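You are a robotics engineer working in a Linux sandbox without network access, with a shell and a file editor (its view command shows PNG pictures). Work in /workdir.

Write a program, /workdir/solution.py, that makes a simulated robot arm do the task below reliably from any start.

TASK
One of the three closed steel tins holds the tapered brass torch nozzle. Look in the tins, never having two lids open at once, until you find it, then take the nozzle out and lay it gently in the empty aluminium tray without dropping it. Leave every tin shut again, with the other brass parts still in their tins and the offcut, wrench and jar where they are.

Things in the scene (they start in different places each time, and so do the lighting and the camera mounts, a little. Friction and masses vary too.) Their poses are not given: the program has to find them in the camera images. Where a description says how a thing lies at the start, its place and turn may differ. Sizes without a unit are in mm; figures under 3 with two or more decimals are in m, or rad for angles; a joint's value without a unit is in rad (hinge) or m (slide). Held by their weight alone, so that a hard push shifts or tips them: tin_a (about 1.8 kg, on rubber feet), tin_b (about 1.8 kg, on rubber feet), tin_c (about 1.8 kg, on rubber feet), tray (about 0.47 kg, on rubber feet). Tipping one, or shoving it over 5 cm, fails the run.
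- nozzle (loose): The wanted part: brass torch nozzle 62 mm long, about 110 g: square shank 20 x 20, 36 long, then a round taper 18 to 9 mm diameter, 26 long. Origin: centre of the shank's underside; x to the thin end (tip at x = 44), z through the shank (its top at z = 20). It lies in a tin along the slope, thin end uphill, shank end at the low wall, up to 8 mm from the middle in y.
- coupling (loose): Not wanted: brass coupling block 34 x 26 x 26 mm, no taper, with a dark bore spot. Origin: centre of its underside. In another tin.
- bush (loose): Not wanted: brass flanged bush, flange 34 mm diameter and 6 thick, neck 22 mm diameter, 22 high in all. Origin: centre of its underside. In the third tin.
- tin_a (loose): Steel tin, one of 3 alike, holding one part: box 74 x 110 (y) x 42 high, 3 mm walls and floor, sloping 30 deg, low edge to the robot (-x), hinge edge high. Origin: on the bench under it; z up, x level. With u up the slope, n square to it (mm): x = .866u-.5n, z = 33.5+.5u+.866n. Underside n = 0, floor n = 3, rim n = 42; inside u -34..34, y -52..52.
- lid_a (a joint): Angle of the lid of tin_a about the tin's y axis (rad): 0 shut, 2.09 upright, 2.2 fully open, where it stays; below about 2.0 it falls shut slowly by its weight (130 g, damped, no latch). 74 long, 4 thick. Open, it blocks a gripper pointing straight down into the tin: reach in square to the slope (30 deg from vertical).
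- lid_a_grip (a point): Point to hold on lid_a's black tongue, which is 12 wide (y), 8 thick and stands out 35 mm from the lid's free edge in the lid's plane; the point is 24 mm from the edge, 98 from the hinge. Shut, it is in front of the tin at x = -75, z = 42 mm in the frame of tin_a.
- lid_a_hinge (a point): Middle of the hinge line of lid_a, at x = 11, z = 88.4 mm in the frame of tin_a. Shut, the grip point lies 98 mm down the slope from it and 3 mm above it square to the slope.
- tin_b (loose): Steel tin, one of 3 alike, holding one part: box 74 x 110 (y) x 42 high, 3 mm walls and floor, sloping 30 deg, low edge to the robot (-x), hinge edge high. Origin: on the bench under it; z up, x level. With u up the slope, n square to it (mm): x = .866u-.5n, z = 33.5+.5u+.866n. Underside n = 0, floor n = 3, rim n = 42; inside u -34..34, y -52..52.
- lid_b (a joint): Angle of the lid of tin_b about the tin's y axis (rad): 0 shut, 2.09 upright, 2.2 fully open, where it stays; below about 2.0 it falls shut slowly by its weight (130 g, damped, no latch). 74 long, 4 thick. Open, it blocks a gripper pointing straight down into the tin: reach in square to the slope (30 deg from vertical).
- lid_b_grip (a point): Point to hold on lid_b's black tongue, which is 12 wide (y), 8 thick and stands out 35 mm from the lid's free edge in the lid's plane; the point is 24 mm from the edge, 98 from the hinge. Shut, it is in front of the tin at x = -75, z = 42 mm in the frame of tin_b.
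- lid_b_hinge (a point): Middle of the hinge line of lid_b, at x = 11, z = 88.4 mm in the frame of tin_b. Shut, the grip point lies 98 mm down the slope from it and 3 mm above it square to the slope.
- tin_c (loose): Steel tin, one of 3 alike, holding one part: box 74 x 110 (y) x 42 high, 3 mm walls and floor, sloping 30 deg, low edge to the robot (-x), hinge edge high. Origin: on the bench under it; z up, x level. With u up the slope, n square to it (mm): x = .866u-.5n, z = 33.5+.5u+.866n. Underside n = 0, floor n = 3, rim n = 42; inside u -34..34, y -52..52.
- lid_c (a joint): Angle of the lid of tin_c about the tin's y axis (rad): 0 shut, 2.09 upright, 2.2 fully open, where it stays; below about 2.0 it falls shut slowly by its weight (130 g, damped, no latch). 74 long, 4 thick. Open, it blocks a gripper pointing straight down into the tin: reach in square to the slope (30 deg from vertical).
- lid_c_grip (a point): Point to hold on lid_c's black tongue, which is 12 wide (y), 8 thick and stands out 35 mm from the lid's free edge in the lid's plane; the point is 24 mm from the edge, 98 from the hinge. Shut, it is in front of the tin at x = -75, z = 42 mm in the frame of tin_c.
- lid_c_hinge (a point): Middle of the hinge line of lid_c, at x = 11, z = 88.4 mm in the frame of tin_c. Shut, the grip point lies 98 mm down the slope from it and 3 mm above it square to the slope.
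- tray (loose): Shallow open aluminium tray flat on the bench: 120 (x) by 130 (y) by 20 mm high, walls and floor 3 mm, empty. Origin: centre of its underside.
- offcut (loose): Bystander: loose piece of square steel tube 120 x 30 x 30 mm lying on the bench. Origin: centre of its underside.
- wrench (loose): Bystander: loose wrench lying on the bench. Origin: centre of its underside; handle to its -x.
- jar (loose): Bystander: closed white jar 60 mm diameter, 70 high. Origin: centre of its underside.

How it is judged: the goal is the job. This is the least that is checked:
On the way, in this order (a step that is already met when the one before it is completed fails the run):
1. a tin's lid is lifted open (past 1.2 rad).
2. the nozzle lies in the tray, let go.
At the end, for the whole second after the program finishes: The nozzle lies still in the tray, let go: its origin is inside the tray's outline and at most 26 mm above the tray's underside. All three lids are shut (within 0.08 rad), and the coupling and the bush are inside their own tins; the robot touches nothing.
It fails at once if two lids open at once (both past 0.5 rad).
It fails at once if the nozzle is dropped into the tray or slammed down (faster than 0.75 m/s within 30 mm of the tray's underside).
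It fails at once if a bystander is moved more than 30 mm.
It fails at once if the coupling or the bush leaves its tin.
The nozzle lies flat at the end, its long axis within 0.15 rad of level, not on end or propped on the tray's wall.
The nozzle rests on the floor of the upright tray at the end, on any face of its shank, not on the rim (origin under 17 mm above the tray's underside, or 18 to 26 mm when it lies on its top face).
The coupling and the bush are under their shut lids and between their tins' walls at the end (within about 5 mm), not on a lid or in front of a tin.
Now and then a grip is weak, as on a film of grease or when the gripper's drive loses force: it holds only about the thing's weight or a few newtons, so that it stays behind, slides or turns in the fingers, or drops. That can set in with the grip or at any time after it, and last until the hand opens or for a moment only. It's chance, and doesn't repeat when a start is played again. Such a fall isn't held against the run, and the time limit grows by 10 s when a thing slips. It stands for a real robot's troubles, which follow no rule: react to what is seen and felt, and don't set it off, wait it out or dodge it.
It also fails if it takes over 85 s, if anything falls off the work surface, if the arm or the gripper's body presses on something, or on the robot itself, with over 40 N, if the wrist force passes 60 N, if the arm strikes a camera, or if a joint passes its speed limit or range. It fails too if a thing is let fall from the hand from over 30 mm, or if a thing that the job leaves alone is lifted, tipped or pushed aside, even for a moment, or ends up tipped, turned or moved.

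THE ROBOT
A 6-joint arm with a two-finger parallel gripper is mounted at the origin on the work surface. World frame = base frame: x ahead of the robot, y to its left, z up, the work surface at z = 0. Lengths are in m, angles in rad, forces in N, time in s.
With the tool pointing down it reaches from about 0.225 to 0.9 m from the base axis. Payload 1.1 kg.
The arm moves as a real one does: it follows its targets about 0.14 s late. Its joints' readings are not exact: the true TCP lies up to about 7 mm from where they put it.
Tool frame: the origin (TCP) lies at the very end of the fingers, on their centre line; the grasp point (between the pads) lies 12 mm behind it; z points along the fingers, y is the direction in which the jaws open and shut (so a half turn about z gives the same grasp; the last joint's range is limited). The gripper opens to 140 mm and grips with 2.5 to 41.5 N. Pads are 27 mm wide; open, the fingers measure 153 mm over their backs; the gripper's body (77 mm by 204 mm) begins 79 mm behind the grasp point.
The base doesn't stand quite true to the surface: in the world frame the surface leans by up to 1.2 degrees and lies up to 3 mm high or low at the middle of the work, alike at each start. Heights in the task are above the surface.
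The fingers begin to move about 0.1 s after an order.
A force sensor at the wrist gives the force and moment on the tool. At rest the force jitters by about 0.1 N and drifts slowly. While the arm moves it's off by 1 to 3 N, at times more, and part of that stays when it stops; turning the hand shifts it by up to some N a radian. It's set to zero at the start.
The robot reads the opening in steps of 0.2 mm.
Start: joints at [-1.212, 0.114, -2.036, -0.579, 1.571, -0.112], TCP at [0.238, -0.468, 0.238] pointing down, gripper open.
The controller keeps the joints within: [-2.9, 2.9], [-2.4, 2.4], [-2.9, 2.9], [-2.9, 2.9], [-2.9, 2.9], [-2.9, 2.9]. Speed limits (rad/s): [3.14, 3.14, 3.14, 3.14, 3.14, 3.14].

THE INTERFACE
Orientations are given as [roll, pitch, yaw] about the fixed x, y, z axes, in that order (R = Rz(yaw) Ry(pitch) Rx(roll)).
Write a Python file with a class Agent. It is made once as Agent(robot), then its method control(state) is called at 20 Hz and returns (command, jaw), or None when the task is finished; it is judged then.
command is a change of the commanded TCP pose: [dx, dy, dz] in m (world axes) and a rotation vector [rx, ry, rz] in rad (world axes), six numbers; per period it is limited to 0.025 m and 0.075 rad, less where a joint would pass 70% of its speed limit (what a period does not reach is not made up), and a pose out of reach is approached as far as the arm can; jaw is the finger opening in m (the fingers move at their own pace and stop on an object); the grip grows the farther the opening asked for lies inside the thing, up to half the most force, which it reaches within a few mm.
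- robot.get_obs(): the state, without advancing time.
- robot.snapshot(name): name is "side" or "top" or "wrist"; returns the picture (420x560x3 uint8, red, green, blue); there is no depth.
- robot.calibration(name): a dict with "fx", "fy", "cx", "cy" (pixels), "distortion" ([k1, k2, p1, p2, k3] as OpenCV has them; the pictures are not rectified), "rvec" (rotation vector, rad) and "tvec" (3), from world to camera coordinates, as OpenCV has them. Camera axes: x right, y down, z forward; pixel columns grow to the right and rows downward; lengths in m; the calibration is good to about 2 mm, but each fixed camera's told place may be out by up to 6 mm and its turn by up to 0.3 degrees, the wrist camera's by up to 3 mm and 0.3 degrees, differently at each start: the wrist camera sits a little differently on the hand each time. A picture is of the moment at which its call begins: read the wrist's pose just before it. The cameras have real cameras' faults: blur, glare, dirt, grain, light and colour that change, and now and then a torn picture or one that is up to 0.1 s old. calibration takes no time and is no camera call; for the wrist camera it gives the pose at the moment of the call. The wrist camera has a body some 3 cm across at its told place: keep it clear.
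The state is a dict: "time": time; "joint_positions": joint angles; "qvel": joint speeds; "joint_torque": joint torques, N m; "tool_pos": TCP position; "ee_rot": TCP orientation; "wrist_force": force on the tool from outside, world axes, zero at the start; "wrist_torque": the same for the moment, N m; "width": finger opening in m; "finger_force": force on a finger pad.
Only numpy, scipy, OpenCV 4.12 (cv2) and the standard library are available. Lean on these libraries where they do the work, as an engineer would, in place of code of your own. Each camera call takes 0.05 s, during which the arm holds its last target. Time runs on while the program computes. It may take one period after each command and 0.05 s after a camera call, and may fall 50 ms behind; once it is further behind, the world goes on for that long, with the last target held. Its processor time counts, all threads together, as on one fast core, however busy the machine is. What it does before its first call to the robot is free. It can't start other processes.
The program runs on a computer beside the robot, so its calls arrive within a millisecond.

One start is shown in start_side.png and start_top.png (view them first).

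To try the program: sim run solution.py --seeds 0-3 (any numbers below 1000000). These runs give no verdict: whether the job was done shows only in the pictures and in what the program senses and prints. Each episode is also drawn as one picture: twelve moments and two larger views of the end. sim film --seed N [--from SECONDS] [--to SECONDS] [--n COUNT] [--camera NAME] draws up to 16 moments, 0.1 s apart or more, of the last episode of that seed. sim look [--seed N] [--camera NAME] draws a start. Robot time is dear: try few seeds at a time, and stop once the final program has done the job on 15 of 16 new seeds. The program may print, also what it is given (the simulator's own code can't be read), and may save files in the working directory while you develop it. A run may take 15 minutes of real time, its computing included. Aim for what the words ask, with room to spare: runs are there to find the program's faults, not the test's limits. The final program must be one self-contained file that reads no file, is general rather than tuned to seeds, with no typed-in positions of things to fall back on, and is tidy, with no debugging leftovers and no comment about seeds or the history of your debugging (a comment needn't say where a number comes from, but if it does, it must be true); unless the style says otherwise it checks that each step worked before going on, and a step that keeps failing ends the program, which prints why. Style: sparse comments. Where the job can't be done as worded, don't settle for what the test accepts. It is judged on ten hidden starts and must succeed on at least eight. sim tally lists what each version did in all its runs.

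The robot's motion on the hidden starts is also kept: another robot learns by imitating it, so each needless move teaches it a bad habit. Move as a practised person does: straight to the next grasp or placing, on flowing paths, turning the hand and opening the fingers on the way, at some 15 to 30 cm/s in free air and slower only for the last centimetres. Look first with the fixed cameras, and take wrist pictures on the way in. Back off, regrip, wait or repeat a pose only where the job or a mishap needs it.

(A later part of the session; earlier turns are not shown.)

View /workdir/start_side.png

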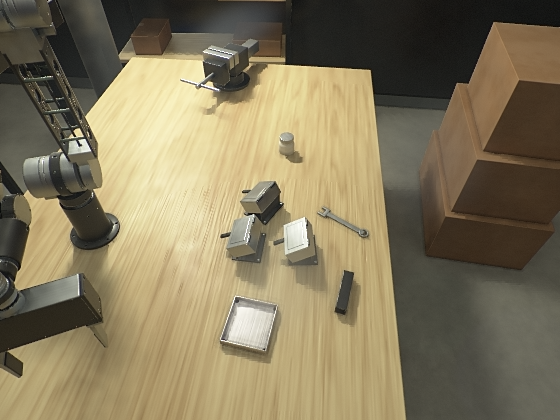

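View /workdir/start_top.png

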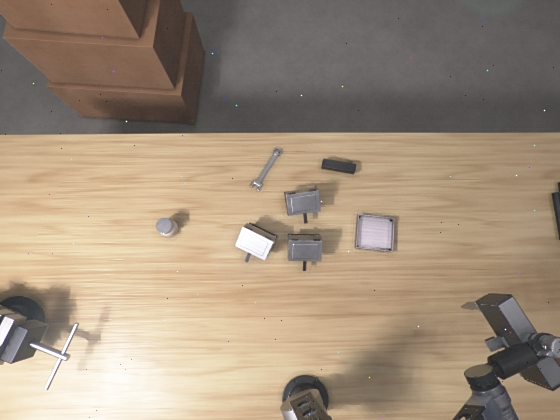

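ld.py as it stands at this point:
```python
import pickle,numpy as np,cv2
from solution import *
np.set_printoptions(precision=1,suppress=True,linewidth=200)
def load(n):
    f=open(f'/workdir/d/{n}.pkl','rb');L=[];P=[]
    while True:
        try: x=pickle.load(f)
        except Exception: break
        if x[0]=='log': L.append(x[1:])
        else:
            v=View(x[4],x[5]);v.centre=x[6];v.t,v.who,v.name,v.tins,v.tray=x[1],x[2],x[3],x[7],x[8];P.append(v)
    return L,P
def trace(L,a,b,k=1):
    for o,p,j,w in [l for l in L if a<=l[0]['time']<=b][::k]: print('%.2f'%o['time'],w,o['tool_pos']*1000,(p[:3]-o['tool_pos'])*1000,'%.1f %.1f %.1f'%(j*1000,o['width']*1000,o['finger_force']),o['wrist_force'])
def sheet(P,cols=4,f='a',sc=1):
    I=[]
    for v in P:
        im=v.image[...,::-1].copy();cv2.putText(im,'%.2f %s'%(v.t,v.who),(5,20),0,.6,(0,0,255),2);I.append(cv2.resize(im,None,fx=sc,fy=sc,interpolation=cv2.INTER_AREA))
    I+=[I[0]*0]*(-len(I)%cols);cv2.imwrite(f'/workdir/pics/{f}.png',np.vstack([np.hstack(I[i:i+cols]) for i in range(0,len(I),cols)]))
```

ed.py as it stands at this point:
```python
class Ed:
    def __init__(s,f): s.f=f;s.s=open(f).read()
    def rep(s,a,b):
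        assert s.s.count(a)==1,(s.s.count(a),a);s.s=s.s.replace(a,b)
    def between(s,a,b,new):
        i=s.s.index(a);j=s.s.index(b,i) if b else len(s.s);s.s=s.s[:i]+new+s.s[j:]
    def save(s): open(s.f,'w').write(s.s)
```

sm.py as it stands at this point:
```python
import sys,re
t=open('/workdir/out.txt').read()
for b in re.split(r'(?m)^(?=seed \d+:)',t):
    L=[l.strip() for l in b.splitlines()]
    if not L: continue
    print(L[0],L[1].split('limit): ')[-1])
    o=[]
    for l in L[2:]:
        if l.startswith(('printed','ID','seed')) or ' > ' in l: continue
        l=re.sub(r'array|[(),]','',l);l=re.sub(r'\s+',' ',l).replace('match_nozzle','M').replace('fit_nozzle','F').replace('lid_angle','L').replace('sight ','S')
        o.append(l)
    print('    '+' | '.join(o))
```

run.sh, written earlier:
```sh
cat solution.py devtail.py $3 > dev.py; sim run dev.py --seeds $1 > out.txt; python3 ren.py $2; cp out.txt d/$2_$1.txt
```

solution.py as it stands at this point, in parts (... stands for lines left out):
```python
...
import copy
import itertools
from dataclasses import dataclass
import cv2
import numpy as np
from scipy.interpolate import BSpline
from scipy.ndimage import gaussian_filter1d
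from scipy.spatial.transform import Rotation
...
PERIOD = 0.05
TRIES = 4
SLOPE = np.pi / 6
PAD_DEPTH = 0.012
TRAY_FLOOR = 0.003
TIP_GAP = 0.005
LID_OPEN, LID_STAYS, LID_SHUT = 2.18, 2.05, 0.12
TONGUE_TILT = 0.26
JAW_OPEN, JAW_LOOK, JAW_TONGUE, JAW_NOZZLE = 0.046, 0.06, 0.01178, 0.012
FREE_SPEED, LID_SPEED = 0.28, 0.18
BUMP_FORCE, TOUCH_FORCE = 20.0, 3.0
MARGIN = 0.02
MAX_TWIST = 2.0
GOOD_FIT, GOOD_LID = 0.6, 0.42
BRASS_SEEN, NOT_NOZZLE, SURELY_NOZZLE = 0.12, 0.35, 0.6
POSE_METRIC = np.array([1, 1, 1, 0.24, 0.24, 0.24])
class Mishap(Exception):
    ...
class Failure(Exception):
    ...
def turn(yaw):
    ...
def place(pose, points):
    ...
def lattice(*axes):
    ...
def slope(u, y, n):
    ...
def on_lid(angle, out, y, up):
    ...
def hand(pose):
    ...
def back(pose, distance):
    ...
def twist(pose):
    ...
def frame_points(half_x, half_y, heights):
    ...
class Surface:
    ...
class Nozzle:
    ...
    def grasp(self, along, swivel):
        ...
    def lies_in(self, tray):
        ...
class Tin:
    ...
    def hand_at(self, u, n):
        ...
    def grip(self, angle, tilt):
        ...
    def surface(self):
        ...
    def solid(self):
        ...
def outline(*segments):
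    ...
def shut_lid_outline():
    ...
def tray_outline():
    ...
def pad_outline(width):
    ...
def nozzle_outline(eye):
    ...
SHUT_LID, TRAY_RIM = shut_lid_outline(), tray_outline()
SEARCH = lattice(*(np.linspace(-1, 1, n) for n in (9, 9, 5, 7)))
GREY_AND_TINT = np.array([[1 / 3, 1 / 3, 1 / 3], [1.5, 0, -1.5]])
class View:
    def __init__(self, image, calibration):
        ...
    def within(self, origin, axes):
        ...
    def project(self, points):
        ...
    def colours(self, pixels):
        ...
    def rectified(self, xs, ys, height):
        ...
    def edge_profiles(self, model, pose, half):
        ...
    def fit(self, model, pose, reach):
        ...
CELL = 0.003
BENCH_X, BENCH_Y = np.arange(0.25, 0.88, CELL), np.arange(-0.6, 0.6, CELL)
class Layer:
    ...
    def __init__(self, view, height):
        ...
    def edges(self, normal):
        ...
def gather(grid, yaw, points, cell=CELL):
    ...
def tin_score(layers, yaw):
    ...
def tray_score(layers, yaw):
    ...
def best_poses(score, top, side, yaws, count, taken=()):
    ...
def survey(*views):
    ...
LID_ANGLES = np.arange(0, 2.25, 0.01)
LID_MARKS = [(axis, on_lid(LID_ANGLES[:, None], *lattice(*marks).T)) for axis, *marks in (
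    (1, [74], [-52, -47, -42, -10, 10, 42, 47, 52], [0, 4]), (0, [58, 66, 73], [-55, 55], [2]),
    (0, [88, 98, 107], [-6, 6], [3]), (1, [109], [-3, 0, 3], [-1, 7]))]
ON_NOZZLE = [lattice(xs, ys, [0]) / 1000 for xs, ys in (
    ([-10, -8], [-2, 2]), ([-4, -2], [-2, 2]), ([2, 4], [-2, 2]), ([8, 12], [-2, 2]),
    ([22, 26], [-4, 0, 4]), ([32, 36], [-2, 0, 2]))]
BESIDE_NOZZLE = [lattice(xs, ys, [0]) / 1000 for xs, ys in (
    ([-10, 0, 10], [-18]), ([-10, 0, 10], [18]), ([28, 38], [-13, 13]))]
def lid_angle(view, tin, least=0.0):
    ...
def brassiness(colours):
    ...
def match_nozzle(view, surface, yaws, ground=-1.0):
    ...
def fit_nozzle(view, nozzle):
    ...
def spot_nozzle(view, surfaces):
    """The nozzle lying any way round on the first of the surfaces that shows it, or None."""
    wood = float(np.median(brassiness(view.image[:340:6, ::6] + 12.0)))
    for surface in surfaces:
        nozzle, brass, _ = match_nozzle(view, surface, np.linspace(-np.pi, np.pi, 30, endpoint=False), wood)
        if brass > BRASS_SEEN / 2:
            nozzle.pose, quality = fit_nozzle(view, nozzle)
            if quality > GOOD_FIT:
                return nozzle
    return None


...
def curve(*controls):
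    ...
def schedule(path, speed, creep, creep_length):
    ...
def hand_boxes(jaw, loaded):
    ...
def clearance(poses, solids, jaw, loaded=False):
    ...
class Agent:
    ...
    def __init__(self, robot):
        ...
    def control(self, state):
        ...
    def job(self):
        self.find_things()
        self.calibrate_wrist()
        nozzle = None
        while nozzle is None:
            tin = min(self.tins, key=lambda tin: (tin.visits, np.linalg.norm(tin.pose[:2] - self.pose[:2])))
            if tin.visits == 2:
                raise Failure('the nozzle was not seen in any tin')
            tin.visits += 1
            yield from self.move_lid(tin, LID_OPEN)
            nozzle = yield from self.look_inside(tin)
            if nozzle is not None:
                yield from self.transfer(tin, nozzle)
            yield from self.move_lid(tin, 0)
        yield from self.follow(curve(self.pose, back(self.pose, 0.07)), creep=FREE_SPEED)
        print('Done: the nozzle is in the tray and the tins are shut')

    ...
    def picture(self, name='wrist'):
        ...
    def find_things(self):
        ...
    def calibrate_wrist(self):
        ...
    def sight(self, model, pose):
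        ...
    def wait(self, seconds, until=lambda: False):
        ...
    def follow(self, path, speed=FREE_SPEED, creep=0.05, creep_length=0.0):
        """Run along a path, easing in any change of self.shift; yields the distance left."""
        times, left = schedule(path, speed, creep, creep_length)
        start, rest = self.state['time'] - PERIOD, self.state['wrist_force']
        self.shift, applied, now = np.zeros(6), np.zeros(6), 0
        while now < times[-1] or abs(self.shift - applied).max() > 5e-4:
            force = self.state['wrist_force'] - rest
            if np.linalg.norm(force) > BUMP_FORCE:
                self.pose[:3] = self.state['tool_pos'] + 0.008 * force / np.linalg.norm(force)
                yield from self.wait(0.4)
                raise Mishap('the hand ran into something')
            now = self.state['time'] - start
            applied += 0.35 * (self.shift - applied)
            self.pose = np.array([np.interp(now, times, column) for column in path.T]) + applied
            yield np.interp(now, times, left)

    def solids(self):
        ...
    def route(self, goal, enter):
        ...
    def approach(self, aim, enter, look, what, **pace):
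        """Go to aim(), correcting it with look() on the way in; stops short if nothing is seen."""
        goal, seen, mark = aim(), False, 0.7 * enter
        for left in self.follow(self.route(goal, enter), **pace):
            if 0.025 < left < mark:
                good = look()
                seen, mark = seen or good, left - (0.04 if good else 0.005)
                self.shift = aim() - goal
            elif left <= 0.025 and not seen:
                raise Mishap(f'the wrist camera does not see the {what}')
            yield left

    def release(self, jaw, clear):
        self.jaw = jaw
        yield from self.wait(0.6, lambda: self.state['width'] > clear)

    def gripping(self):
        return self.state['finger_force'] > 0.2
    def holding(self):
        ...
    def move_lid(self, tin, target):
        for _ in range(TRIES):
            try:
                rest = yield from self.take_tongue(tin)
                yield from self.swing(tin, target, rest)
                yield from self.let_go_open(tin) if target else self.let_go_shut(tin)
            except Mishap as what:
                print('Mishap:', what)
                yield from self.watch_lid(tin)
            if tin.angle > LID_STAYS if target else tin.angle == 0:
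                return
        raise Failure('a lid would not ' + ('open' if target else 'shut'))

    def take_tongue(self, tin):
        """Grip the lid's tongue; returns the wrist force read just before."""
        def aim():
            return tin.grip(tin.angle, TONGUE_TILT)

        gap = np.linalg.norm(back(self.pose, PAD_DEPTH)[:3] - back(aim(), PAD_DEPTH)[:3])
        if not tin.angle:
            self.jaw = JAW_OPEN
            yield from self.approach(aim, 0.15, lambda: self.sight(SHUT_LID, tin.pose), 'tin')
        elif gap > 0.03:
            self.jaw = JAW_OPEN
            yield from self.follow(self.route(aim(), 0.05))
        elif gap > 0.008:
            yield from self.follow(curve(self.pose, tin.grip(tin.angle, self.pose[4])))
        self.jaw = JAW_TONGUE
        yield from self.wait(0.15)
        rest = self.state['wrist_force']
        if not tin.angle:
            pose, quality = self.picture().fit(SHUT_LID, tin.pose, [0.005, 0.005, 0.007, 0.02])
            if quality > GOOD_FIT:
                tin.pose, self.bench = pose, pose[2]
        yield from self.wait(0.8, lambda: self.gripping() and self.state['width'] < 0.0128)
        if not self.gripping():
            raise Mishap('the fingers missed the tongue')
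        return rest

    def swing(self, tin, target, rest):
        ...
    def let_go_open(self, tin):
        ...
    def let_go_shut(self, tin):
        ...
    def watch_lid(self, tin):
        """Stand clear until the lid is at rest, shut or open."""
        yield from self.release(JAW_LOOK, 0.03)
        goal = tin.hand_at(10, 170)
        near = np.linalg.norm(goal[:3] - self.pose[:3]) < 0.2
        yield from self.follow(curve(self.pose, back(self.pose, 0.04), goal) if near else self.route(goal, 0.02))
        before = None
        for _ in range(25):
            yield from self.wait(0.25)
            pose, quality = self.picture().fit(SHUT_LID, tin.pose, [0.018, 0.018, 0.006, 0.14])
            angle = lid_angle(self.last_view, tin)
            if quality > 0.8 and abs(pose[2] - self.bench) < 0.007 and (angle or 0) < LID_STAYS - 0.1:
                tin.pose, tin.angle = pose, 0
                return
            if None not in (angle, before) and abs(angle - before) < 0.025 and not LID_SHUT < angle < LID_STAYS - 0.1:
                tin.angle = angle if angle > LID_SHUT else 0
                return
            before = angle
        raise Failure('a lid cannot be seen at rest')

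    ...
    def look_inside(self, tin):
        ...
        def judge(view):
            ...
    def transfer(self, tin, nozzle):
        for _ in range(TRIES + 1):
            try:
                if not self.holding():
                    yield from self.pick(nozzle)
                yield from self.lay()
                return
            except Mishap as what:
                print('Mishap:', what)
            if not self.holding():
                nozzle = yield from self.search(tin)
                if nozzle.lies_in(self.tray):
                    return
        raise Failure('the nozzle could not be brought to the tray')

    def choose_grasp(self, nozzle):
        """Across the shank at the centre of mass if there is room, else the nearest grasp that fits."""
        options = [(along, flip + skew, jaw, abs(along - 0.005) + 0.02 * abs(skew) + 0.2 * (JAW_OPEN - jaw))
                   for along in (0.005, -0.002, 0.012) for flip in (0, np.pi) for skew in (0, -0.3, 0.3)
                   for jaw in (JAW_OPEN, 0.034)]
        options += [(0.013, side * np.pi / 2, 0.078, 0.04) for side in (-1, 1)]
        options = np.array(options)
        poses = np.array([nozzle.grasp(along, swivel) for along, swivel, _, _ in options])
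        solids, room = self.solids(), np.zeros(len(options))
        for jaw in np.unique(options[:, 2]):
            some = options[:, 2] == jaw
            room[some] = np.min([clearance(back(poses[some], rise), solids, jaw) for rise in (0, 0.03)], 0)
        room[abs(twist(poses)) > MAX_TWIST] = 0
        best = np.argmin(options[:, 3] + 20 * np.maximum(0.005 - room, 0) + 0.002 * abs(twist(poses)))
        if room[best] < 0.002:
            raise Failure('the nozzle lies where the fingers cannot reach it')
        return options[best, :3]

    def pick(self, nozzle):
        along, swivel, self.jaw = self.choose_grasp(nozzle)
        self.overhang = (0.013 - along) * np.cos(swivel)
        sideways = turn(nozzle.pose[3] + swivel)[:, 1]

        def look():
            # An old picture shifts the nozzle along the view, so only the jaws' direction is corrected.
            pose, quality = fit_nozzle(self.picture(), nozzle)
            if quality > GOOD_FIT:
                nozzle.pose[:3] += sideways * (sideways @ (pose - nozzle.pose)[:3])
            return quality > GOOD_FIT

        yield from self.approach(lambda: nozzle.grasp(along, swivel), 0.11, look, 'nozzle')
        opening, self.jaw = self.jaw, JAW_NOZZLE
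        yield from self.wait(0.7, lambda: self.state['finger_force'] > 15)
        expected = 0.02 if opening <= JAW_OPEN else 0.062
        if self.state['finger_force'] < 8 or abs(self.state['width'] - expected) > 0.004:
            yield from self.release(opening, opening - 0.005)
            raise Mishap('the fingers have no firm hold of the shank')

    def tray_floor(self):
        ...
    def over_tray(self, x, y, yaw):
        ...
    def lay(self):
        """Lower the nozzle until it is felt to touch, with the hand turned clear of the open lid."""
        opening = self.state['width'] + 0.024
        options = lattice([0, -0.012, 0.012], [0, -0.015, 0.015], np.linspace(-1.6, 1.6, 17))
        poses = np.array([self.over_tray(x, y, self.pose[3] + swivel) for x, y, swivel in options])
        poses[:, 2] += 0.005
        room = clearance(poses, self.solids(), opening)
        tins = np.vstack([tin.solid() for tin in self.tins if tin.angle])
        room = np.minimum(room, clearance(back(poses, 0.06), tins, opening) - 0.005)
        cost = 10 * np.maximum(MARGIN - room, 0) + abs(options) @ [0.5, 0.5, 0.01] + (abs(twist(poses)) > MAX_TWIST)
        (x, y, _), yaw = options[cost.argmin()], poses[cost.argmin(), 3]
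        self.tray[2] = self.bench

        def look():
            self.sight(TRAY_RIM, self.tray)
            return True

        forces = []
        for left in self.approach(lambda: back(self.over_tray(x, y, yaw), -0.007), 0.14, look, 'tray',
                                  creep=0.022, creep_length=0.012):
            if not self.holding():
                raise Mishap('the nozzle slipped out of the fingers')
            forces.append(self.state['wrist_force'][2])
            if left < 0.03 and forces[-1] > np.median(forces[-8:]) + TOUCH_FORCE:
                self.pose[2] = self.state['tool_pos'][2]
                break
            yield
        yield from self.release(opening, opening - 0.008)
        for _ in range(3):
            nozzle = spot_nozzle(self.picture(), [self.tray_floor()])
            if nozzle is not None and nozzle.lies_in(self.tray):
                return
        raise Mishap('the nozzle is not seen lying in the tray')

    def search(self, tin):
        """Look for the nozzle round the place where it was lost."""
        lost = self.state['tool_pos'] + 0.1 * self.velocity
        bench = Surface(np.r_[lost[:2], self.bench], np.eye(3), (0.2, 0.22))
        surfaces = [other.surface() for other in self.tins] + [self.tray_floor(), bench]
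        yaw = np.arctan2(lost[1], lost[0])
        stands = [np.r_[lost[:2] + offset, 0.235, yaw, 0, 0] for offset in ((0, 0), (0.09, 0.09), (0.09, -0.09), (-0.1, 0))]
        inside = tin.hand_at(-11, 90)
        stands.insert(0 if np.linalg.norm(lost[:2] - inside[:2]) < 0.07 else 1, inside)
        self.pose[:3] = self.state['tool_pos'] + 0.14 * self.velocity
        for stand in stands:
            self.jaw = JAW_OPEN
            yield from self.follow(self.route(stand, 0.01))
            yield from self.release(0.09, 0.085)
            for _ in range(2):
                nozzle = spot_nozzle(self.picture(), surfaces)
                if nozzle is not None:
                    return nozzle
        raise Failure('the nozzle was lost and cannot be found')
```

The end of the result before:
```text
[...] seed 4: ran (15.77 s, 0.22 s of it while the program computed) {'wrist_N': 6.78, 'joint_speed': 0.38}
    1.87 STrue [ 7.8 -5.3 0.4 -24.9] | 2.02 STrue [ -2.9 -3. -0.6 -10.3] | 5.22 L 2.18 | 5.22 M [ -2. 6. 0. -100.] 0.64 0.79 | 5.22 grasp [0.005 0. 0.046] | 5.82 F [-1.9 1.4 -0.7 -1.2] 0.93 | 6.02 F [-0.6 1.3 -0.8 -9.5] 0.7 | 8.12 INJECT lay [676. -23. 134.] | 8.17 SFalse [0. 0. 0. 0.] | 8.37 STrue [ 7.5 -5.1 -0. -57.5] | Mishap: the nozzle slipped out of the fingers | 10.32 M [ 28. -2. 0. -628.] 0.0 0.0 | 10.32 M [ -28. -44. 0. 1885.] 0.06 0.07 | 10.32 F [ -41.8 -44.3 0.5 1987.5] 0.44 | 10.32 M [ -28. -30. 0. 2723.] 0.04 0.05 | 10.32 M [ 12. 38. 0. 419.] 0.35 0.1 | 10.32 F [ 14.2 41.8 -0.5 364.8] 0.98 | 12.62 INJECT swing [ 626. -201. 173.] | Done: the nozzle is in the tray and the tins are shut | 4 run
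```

```bash
cd /workdir; cat > t.py <<'E'
from ld import *
Q=[]
L,P=load('c_2');trace(L,2.0,3.6);Q+=[v for v in P if v.who in('search','lay') or 13<v.t<15]
L,P=load('c_3');trace(L,10.1,11);Q+=[v for v in P if v.t>9]
L,P=load('c_1');Q+=[v for v in P if 8<v.t<13.5]
L,P=load('c_4');Q+=[v for v in P if 9<v.t<11]
sheet(Q,4,sc=.85)
E
python3 t.py
```

View /workdir/pics/a.png

```text
2.04 move_lid/take_tongue/approach [ 481.8 -137.2   95.2] [  8.1  -4.6 -46.5] 46.0 45.9 0.0 [0.2 0.4 1.9]
2.09 move_lid/take_tongue/approach [ 485.7 -138.4   80.3] [  5.2  -4.4 -37.1] 46.0 45.9 0.0 [ 1.8  0.4 -0.3]
2.14 move_lid/take_tongue/approach [ 487.2 -139.2   65.7] [  4.5  -4.5 -27. ] 46.0 45.9 0.0 [ 0.1 -0.2 -1.1]
2.19 move_lid/take_tongue/approach [ 488.  -139.9   54.6] [  4.3  -4.5 -19.6] 46.0 45.9 0.0 [ 0.1  1.3 -1.3]
2.24 move_lid/take_tongue/approach [ 489.1 -140.9   47. ] [  3.6  -3.9 -14.2] 46.0 45.9 0.0 [-0.6  0.3 -0.6]
2.29 move_lid/take_tongue/approach [ 490.3 -141.9   41.6] [  2.7  -3.2 -10.4] 46.0 45.9 0.0 [ 1.   0.3 -1.1]
2.34 move_lid/take_tongue/approach [ 491.3 -142.7   37.6] [ 1.9 -2.5 -7.3] 46.0 45.9 0.0 [ 0.1  0.1 -0.3]
2.39 move_lid/take_tongue/wait [ 492.  -143.4   34.8] [ 1.2 -1.8 -4.5] 11.8 45.9 0.0 [-0.5  0.2 -0.4]
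2.44 move_lid/take_tongue/wait [ 492.6 -144.1   33.1] [ 0.6 -1.2 -2.7] 11.8 45.9 0.0 [-0.5 -0.3 -0.1]
2.49 move_lid/take_tongue/wait [ 493.  -144.5   32.1] [ 0.2 -0.7 -1.7] 11.8 45.9 0.0 [-0.1  0.  -0.2]
2.54 move_lid/take_tongue/wait [ 493.3 -144.8   31.7] [-0.1 -0.4 -1.3] 11.8 41.2 0.0 [ 0.1  0.  -0. ]
2.64 move_lid/take_tongue/wait [ 493.6 -145.2   31.7] [-0.4 -0.  -1.4] 11.8 22.4 0.0 [-0.  -0.1 -0. ]
2.69 move_lid/take_tongue/wait [ 492.8 -146.4   31.6] [ 0.4  1.1 -1.3] 11.8 15.4 4.2 [-9.5 -3.1  2.7]
2.74 move_lid/take_tongue/wait [ 492.  -147.3   31.5] [ 1.2  2.  -1.2] 11.8 13.1 4.7 [-9.8 -3.5  6.1]
2.79 move_lid/swing [ 491.7 -147.6   31.5] [0.8 2.9 0.6] 11.8 12.3 4.8 [-10.8  -2.9   7.2]
2.84 move_lid/swing [ 491.6 -147.7   31.5] [-0.1  3.4  2.8] 11.8 12.1 4.7 [-10.7  -2.8   7.6]
2.89 move_lid/swing [ 491.5 -147.7   31.6] [-2.   4.4  7.7] 11.8 11.9 6.6 [-8.5 -4.   4.7]
2.94 move_lid/swing [ 491.4 -147.6   32.1] [-4.2  5.3 14.3] 11.8 11.9 7.1 [-3.4 -4.4 -1.7]
2.99 move_lid/swing [ 490.8 -147.1   33.6] [-5.8  5.7 21.1] 11.8 11.9 6.9 [-0.7 -3.7 -1.8]
3.04 move_lid/swing [ 489.7 -146.1   36.9] [-6.2  5.2 26.2] 11.8 11.9 7.0 [-0.  -3.  -1.9]
3.09 move_lid/swing [ 488.  -144.6   42.4] [-5.5  4.  29.4] 11.8 11.9 6.9 [ 0.2 -0.4 -2.5]
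3.14 move_lid/swing [ 486.5 -143.2   49.7] [-4.3  2.3 30.7] 11.8 11.9 6.9 [-0.6 -0.4 -2. ]
3.19 move_lid/swing [ 485.1 -142.    57.9] [-2.8  0.4 31.2] 11.8 11.9 6.9 [ 0.4  1.1 -2.2]
3.24 move_lid/swing [ 484.3 -141.3   66.5] [-1.2 -1.5 31.1] 11.8 11.9 6.9 [ 1.7  0.7 -2.7]
3.29 move_lid/swing [ 484.  -141.    75.4] [ 0.3 -3.3 30.6] 11.8 11.9 7.0 [ 2.7  1.6 -2.9]
3.34 move_lid/swing [ 484.3 -141.2   84.3] [ 1.9 -5.1 29.9] 11.8 11.9 7.0 [ 4.4  2.2 -0.9]
3.39 move_lid/swing [ 485.  -141.9   93.2] [ 3.6 -6.8 29.1] 11.8 11.9 7.1 [ 3.3  2.6 -1.2]
3.44 move_lid/swing [ 485.9 -143.1  101.7] [ 5.6 -8.3 28.2] 11.8 11.9 7.3 [ 4.4  2.4 -1.5]
3.49 move_lid/swing [ 487.1 -144.6  110. ] [ 7.9 -9.9 27.2] 11.8 11.9 7.6 [ 4.5  1.  -3.3]
3.54 move_lid/swing [ 489.1 -146.3  118.1] [ 6.8  1.5 -4. ] 11.8 11.9 7.4 [ 7.4  1.  -3.6]
3.59 move_lid/swing [ 491.6 -148.5  125.8] [  4.2   3.7 -11.8] 11.8 11.9 7.3 [ 5.  -0.4 -3.3]
10.16 transfer/pick/approach [ 629.  -251.8  104.2] [  3.6   3.9 -51.3] 34.0 34.1 0.0 [-0.3  0.2 -2.8]
10.21 transfer/pick/approach [ 629.7 -250.1   94.6] [  2.9   2.3 -52.1] 34.0 34.1 0.0 [-0.1  0.4 -0. ]
10.26 transfer/pick/approach [ 632.1 -249.7   84.9] [  0.5   2.  -50.9] 34.0 34.1 0.0 [ 0.6 -1.1  2.9]
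10.36 transfer/pick/approach [ 632.6 -248.2   56.2] [ -0.1   0.3 -34.9] 34.0 34.1 0.0 [-1.1 -0.5 -2. ]
10.41 transfer/pick/approach [ 631.3 -247.3   45.1] [  1.2  -0.8 -28.6] 34.0 34.1 0.0 [-1.  -0.2 -2.4]
10.46 transfer/pick/approach [ 631.8 -247.4   37. ] [  0.6  -0.8 -24.3] 34.0 34.1 0.0 [-1.7 -0.5 -0.2]
10.51 transfer/pick/approach [ 632.4 -247.7   29. ] [ -0.   -0.5 -19. ] 34.0 34.1 0.0 [-0.9  0.6  0.2]
```

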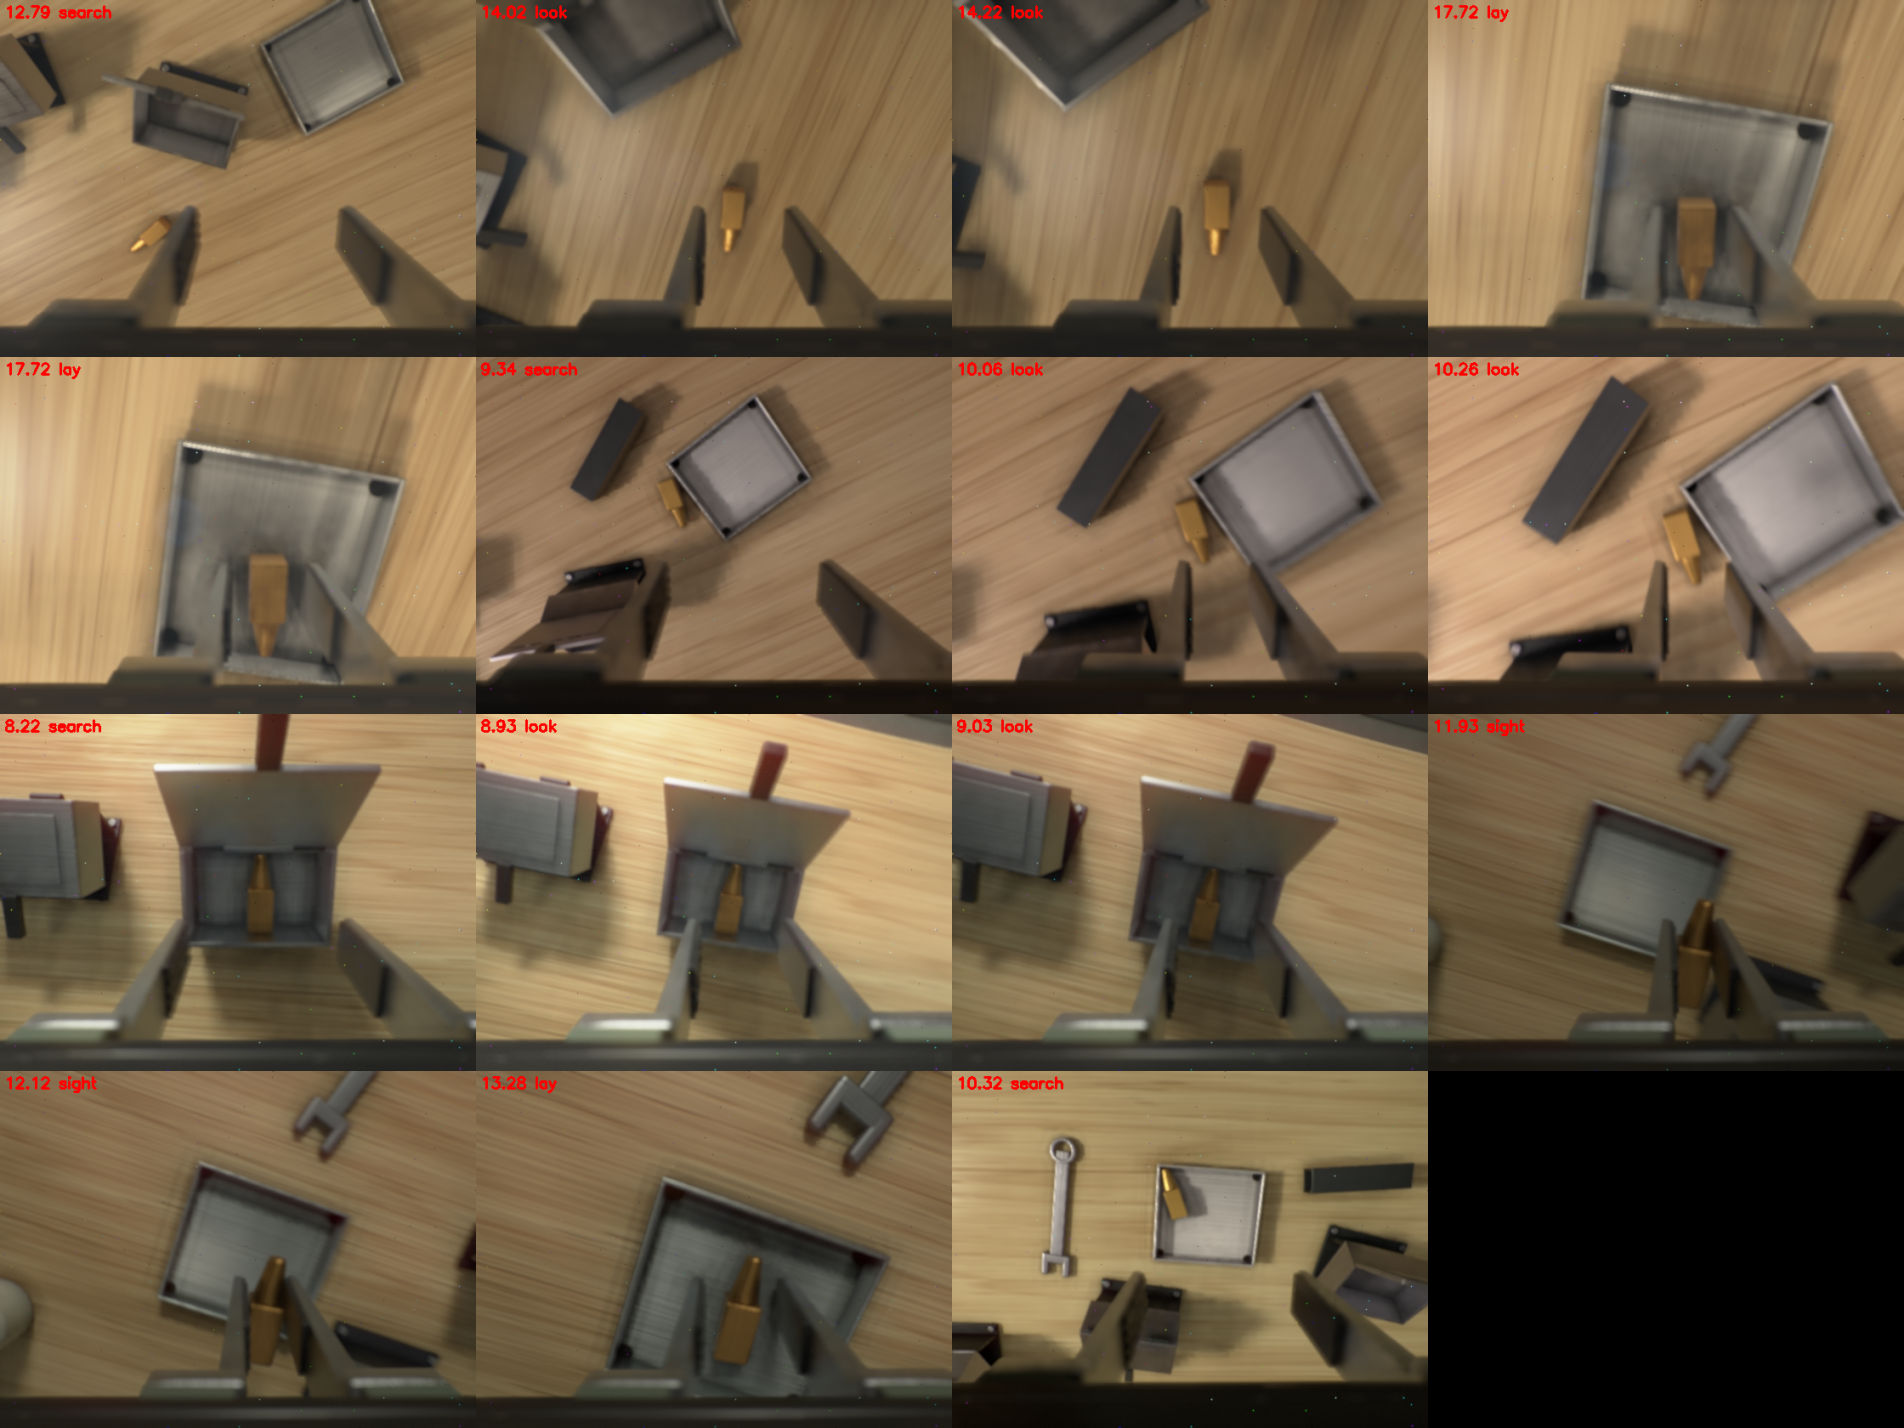

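```bash
cd /workdir; python3 - <<'E'
from ed import Ed
e=Ed('solution.py')
e.rep("""        start, rest = self.state['time'] - PERIOD, self.state['wrist_force']
""","""        start = self.state['time'] - PERIOD
""")
e.rep("""            force = self.state['wrist_force'] - rest
            if np.linalg.norm(force) > BUMP_FORCE:
""","""            force = self.state['wrist_force']
            if np.linalg.norm(force) > BUMP_FORCE:
""")
e.rep("""                yield from self.wait(0.4)
                raise Mishap('the hand ran into something')""","""                raise Mishap('the hand ran into something')""")
e.rep("""                print('Mishap:', what)
                yield from self.watch_lid(tin)""","""                yield from self.halt(what)
                yield from self.watch_lid(tin)""")
e.rep("""                print('Mishap:', what)
            if not self.holding():
                nozzle = yield from self.search(tin)""","""                place_lost = self.state['tool_pos'] + 0.1 * self.velocity
                yield from self.halt(what)
            if not self.holding():
                nozzle = yield from self.search(tin, place_lost)""")
e.rep("""    def release(self, jaw""","""    def halt(self, what):
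        print('Mishap:', what)
        yield from self.wait(0.25)

    def release(self, jaw""")
e.rep("def search(self, tin):","def search(self, tin, lost):")
e.rep("        lost = self.state['tool_pos'] + 0.1 * self.velocity\n        bench","        bench")
e.rep("        self.pose[:3] = self.state['tool_pos'] + 0.14 * self.velocity\n","")
e.rep("""                if nozzle is not None:
                    return nozzle
        raise Failure('the nozzle was lost""","""                if nozzle is not None:
                    tray, quality = self.last_view.fit(TRAY_RIM, self.tray, [0.015, 0.015, 0.002, 0.12])
                    if quality > GOOD_FIT:
                        self.tray = tray
                    return nozzle
        raise Failure('the nozzle was lost""")
e.rep("""            nozzle.pose, quality = fit_nozzle(view, nozzle)
            if quality > GOOD_FIT:
                return nozzle
""","""            reverse = np.r_[place(nozzle.pose, np.array([0.026, 0, 0])), nozzle.pose[3] + np.pi]
            fits = [fit_nozzle(view, Nozzle(surface, pose)) for pose in (nozzle.pose, reverse)]
            pose, quality = max(fits, key=lambda fit: fit[1])
            if quality > GOOD_FIT:
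                return Nozzle(surface, pose)
""")
e.rep("np.linspace(-np.pi, np.pi, 30, endpoint=False)","np.linspace(-np.pi, np.pi, 36, endpoint=False)")
e.rep("20 * np.maximum(0.005 - room, 0)","20 * np.maximum(0.007 - room, 0)")
e.rep("lattice([0, -0.012, 0.012], [0, -0.015, 0.015],","lattice([0, -0.01, 0.01], [0, -0.012, 0.012],")
e.rep("curve(self.pose, back(self.pose, 0.04), goal)","curve(self.pose, back(self.pose, 0.08), goal)")
e.rep("""            if 0.025 < left < mark:
                good = look()
                seen, mark = seen or good, left - (0.04 if good else 0.005)
                self.shift = aim() - goal
            elif left <= 0.025 and not seen:
""","""            if 0.015 < left < mark:
                good = look()
                seen, mark = seen or good, left - (0.05 if good else 0.005)
                self.shift = aim() - goal
            if left < 0.03 and not seen:
""")
e.rep("goal, seen, mark = aim(), False, 0.7 * enter","goal, seen, mark = aim(), False, 0.09")
e.rep("""        if not tin.angle:
            self.jaw = JAW_OPEN
            yield from self.approach(""","""        expected = tin.pose.copy()
        if not tin.angle:
            self.jaw = JAW_OPEN
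            yield from self.approach(""")
e.rep("""                tin.pose, self.bench = pose, pose[2]
""","""                tin.pose, self.bench = pose, pose[2]
                across = turn(pose[3])[:, 1]
                self.pose[:3] += across * (across @ (aim() - self.pose)[:3])
            # The fixed cameras err alike for the things not yet seen from near.
            for other in [other.pose for other in self.tins if not other.visits] + [self.tray]:
                other[:3] += tin.pose[:3] - expected[:3]
""")
e.rep("""                    yield from self.pick(nozzle)""","""                    yield from self.pick(nozzle, wary=attempt > 0)""")
e.rep("for _ in range(TRIES + 1):","for attempt in range(TRIES + 1):")
e.rep("def pick(self, nozzle):","def pick(self, nozzle, wary):")
e.rep("0.11, look, 'nozzle')","0.11, look, 'nozzle',\n                                 creep=0.04, creep_length=0.02 if wary else 0)")
e.save()
e=Ed('inj.py');e.rep(".0128",".02");e.save()
E
cat > t.py <<'E'
from ld import *
import glob
rng=np.random.default_rng(0);R=[]
for f in sorted(glob.glob('d/[abc]_?.pkl')):
    L,P=load(f[2:-4])
    for i,v in enumerate(P):
        if v.who=='sight':
            nx=[w for w in P[i:] if w.who!='sight'][:1]
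            if not nx or nx[0].who!='take_tongue': continue
            t=min(nx[0].tins,key=lambda t:np.linalg.norm(t[0][:2]-nx[0].centre[:2]))[0]
            ref,q0=v.fit(SHUT_LID,t,[.018,.018,.014,.14])
            res=[]
            for _ in range(25):
                p,q=v.fit(SHUT_LID,ref+rng.uniform(-1,1,4)*[.018,.018,.008,.1],[.018,.018,.014,.14])
                res.append((np.linalg.norm((p-ref)[:3])<.003,q))
            res=np.array(res);print(f,v.t.__round__(2),round(q0,2),res[:,0].mean(),res[res[:,0]==0,1].round(2).tolist())
E
python3 t.py
```

```text
d/a_1.pkl 1.9 0.85 1.0 []
d/a_1.pkl 2.1 0.95 1.0 []
d/a_2.pkl 1.64 0.64 0.8 [0.61, 0.59, 0.64, 0.69, 0.61]
d/a_2.pkl 1.84 0.8 1.0 []
d/b_3.pkl 1.93 0.77 1.0 []
d/b_3.pkl 2.08 1.0 1.0 []
d/b_4.pkl 1.86 0.8 0.96 [0.7]
d/b_4.pkl 2.01 1.0 1.0 []
d/b_5.pkl 1.53 0.88 1.0 []
d/b_5.pkl 1.68 1.0 1.0 []
d/b_5.pkl 11.73 0.91 1.0 []
d/b_5.pkl 11.88 1.0 1.0 []
d/b_5.pkl 19.63 0.72 1.0 []
d/b_5.pkl 19.78 1.0 1.0 []
d/b_6.pkl 2.35 0.76 1.0 []
d/b_6.pkl 2.5 1.0 1.0 []
d/b_6.pkl 9.4 0.81 1.0 []
d/b_6.pkl 9.55 1.0 1.0 []
d/c_1.pkl 1.98 0.84 1.0 []
d/c_1.pkl 2.12 0.96 1.0 []
d/c_2.pkl 1.69 0.81 0.88 [0.65, 0.55, 0.54]
d/c_2.pkl 1.84 0.97 1.0 []
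d/c_2.pkl 5.74 1.0 0.96 [0.97]
d/c_2.pkl 5.89 1.0 1.0 []
d/c_3.pkl 1.89 0.82 1.0 []
d/c_3.pkl 2.04 1.0 1.0 []
d/c_4.pkl 1.87 0.85 1.0 []
d/c_4.pkl 2.02 1.0 1.0 []
```

```bash
cd /workdir; sed -i "s/^PLAN=.*/PLAN={367554:[('swing',.7),('lay',0.0),('swing',.6)],176161:[('swing',1.2),('lay',.3),('swing',0)],621451:[('swing',0),('lay',1.0)],853814:[('lay',.7),('swing',1.0)]}/" inj.py; bash run.sh 1-4 d inj.py; python3 sm.py | sed -E 's/[0-9.]+ M \[[^]]*\] -?0\.0[0-5]? [0-9.]+ \| //g'
```

```text
seed 1: ran (26.05 s, 0.2 s of it while the program computed) {'wrist_N': 6.33, 'joint_speed': 0.3}
    2.00 STrue [ 3.2 -11.4 -1.1 -45.5] | 2.20 STrue [ 2.3 -0.3 1.3 -5.3] | 3.95 INJECT swing [ 581. -208. 117.] | Mishap: the tongue slipped out of the fingers | 5.70 L 0.02 | 6.30 STrue [ 0.6 -0.3 1. -1.5] | 6.55 STrue [-0.3 -0.3 0. 0.9] | 9.85 L 2.13 | 9.85 M [-2. 0. 0. 0.] 0.56 0.66 | 9.85 grasp [0.005 0. 0.046] | 10.40 F [-7.9 -3.3 0.7 11.2] 0.86 | 10.65 F [-0.1 -3.5 -0.8 7. ] 0.98 | 11.40 INJECT lay [ 641. -209. 39.] | Mishap: the nozzle slipped out of the fingers | 13.20 M [ 12. -2. 0. -3142.] 0.26 0.26 | 13.20 F [ 6.5 -0.4 0.1 -2917.4] 0.74 | 13.20 F [-15.4 -3.3 -0.8 9.6] 1.0 | 13.20 grasp [0.005 0. 0.046] | 13.75 F [-15.4 -3.5 -1.6 6.7] 1.0 | 14.05 F [-15.9 -3.6 -1.5 3.6] 0.95 | 17.35 STrue [ 7.2 5.2 0.6 -30.4] | 17.60 STrue [ 0. 2. -0.8 -0.4] | 18.80 M [-18. -2. 0. 175.] 0.29 0.06 | 18.80 F [-12.8 -1.5 -0.5 91.9] 0.95 | 18.80 F [ 6.4 2.1 -0.1 3443.3] 0.56 | 22.30 INJECT swing [ 615. -206. 162.] | Mishap: the tongue slipped out of the fingers | 24.15 L 0.03 | Done: the nozzle is in the tray and the tins are shut
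seed 2: ran (28.77 s, 0.33 s of it while the program computed) {'wrist_N': 6.73, 'joint_speed': 0.5}
    1.77 STrue [ -2. -0.7 -0.1 -27.3] | 2.02 STrue [-2.1 -3.2 0.1 -4.8] | 4.07 INJECT swing [ 530. -181. 171.] | Mishap: the tongue slipped out of the fingers | 5.92 L 0.01 | 6.52 STrue [-0.2 -0.7 -0. -2.1] | 6.77 STrue [-0.3 0.1 0. 1.2] | 10.02 L 2.13 | 10.02 M [ 0. -4. 0. 100.] 0.45 0.56 | 10.02 grasp [0.005 0. 0.046] | 10.57 F [ -3.3 -4.3 -0.6 -20.5] 0.98 | 10.82 F [ -5.7 -3. 0.4 -14.2] 0.88 | 11.92 INJECT lay [ 524. -183. 58.] | Mishap: the nozzle slipped out of the fingers | 13.82 M [ 6. 74. 0. -1222.] 0.23 0.09 | 13.82 F [ 3.4 71. -0.7 -1184.4] 1.0 | 13.82 F [ 9.8 47.5 -0.7 1757.5] 0.6 | 13.82 grasp [0.005 0. 0.046] | 14.72 F [ 3. 70.8 -1.5 -1182.5] 0.98 | 15.03 F [ 3.1 70.9 -1.5 -1190.3] 0.98 | 17.98 STrue [ -0.1 -2.8 0.1 -10. ] | 18.32 STrue [-0.1 0.5 -0.1 -1. ] | 19.27 M [ -10. 18. 0. -1047.] 0.17 0.06 | 19.27 F [ -4.1 11.2 0.3 -1230. ] 1.0 | 19.27 F [ 3.2 -5.8 -0.7 2124.8] 0.56 | 21.62 INJECT swing [ 561. -209. 179.] | Mishap: the tongue slipped out of the fingers | 23.52 L 2.1 | 23.77 L 2.1 | Done: the nozzle is in the tray and the tins are shut
seed 3: ran (24.27 s, 0.32 s of it while the program computed) {'wrist_N': 5.78, 'joint_speed': 0.49}
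    1.95 STrue [ 0.7 5.9 1. 31.6] | 2.15 STrue [-1.5 -1.5 -1.4 -2.9] | 3.00 INJECT swing [492. -89. 31.] | Mishap: the tongue slipped out of the fingers | 4.90 L 0.02 | 5.50 STrue [ 0.1 -0.5 0.3 -1.9] | 5.75 STrue [-0.4 -0.4 0. 0.1] | 9.00 L 2.12 | 9.00 M [ -2. 2. 0. -100.] 0.62 0.7 | 9.00 grasp [0.005 0. 0.046] | 9.55 F [ -7.4 -1.9 0.7 -32. ] 0.88 | 9.80 F [ -1.5 -2.7 -0.6 -12.4] 0.91 | 11.55 INJECT lay [ 508. -184. 136.] | Mishap: the nozzle slipped out of the fingers | 13.55 M [ 56. 58. 0. 2967.] 0.3 0.04 | 13.55 F [ 52.9 59.6 -0.4 3008.7] 0.77 | 13.55 F [ 28.5 63.6 0.4 6232.8] 0.42 | 13.55 grasp [0.012 3.442 0.034] | 14.47 F [ 51.8 58.6 -1.1 3006.5] 1.0 | 14.82 F [ 52.6 57. -0.2 2986. ] 0.63 | 16.82 STrue [-0. -0.1 -0.1 -2. ] | 17.07 STrue [-0.1 -1.5 0.1 0.3] | 18.17 M [ 12. -4. 0. 2793.] 0.35 0.05 | 18.17 F [ 12.5 -3.1 -0.5 2908.7] 0.7 | 18.17 F [ -6.4 5.5 0.5 5737.7] 0.37 | Done: the nozzle is in the tray and the tins are shut
seed 4: ran (10.91 s, 0.31 s of it while the program computed) {'wrist_N': 6.11, 'joint_speed': 0.4}
    1.95 STrue [ 6.4 -7.4 0. -34.1] | 2.20 STrue [-1.9 -3.4 -0. -7.6] | 5.25 L 2.19 | 5.25 M [ -2. 6. 0. -100.] 0.69 0.8 | 5.25 grasp [0.005 0. 0.046] | 5.80 F [ -7.9 2.4 0.5 -13.1] 0.93 | 6.05 F [ -0.8 2. -0.7 -10.5] 0.86 | 7.50 INJECT lay [ 599. -170. 121.] | Mishap: the nozzle slipped out of the fingers | 9.45 M [ -4. -62. 0. -524.] 0.31 0.05 | 9.45 F [ -3.7 -66.6 -0.5 -434.9] 0.91 | 9.45 F [ 16.3 -80. -0.4 2428.3] 0.77 | Stopped: the nozzle lies where the fingers cannot reach it | 4 run
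```

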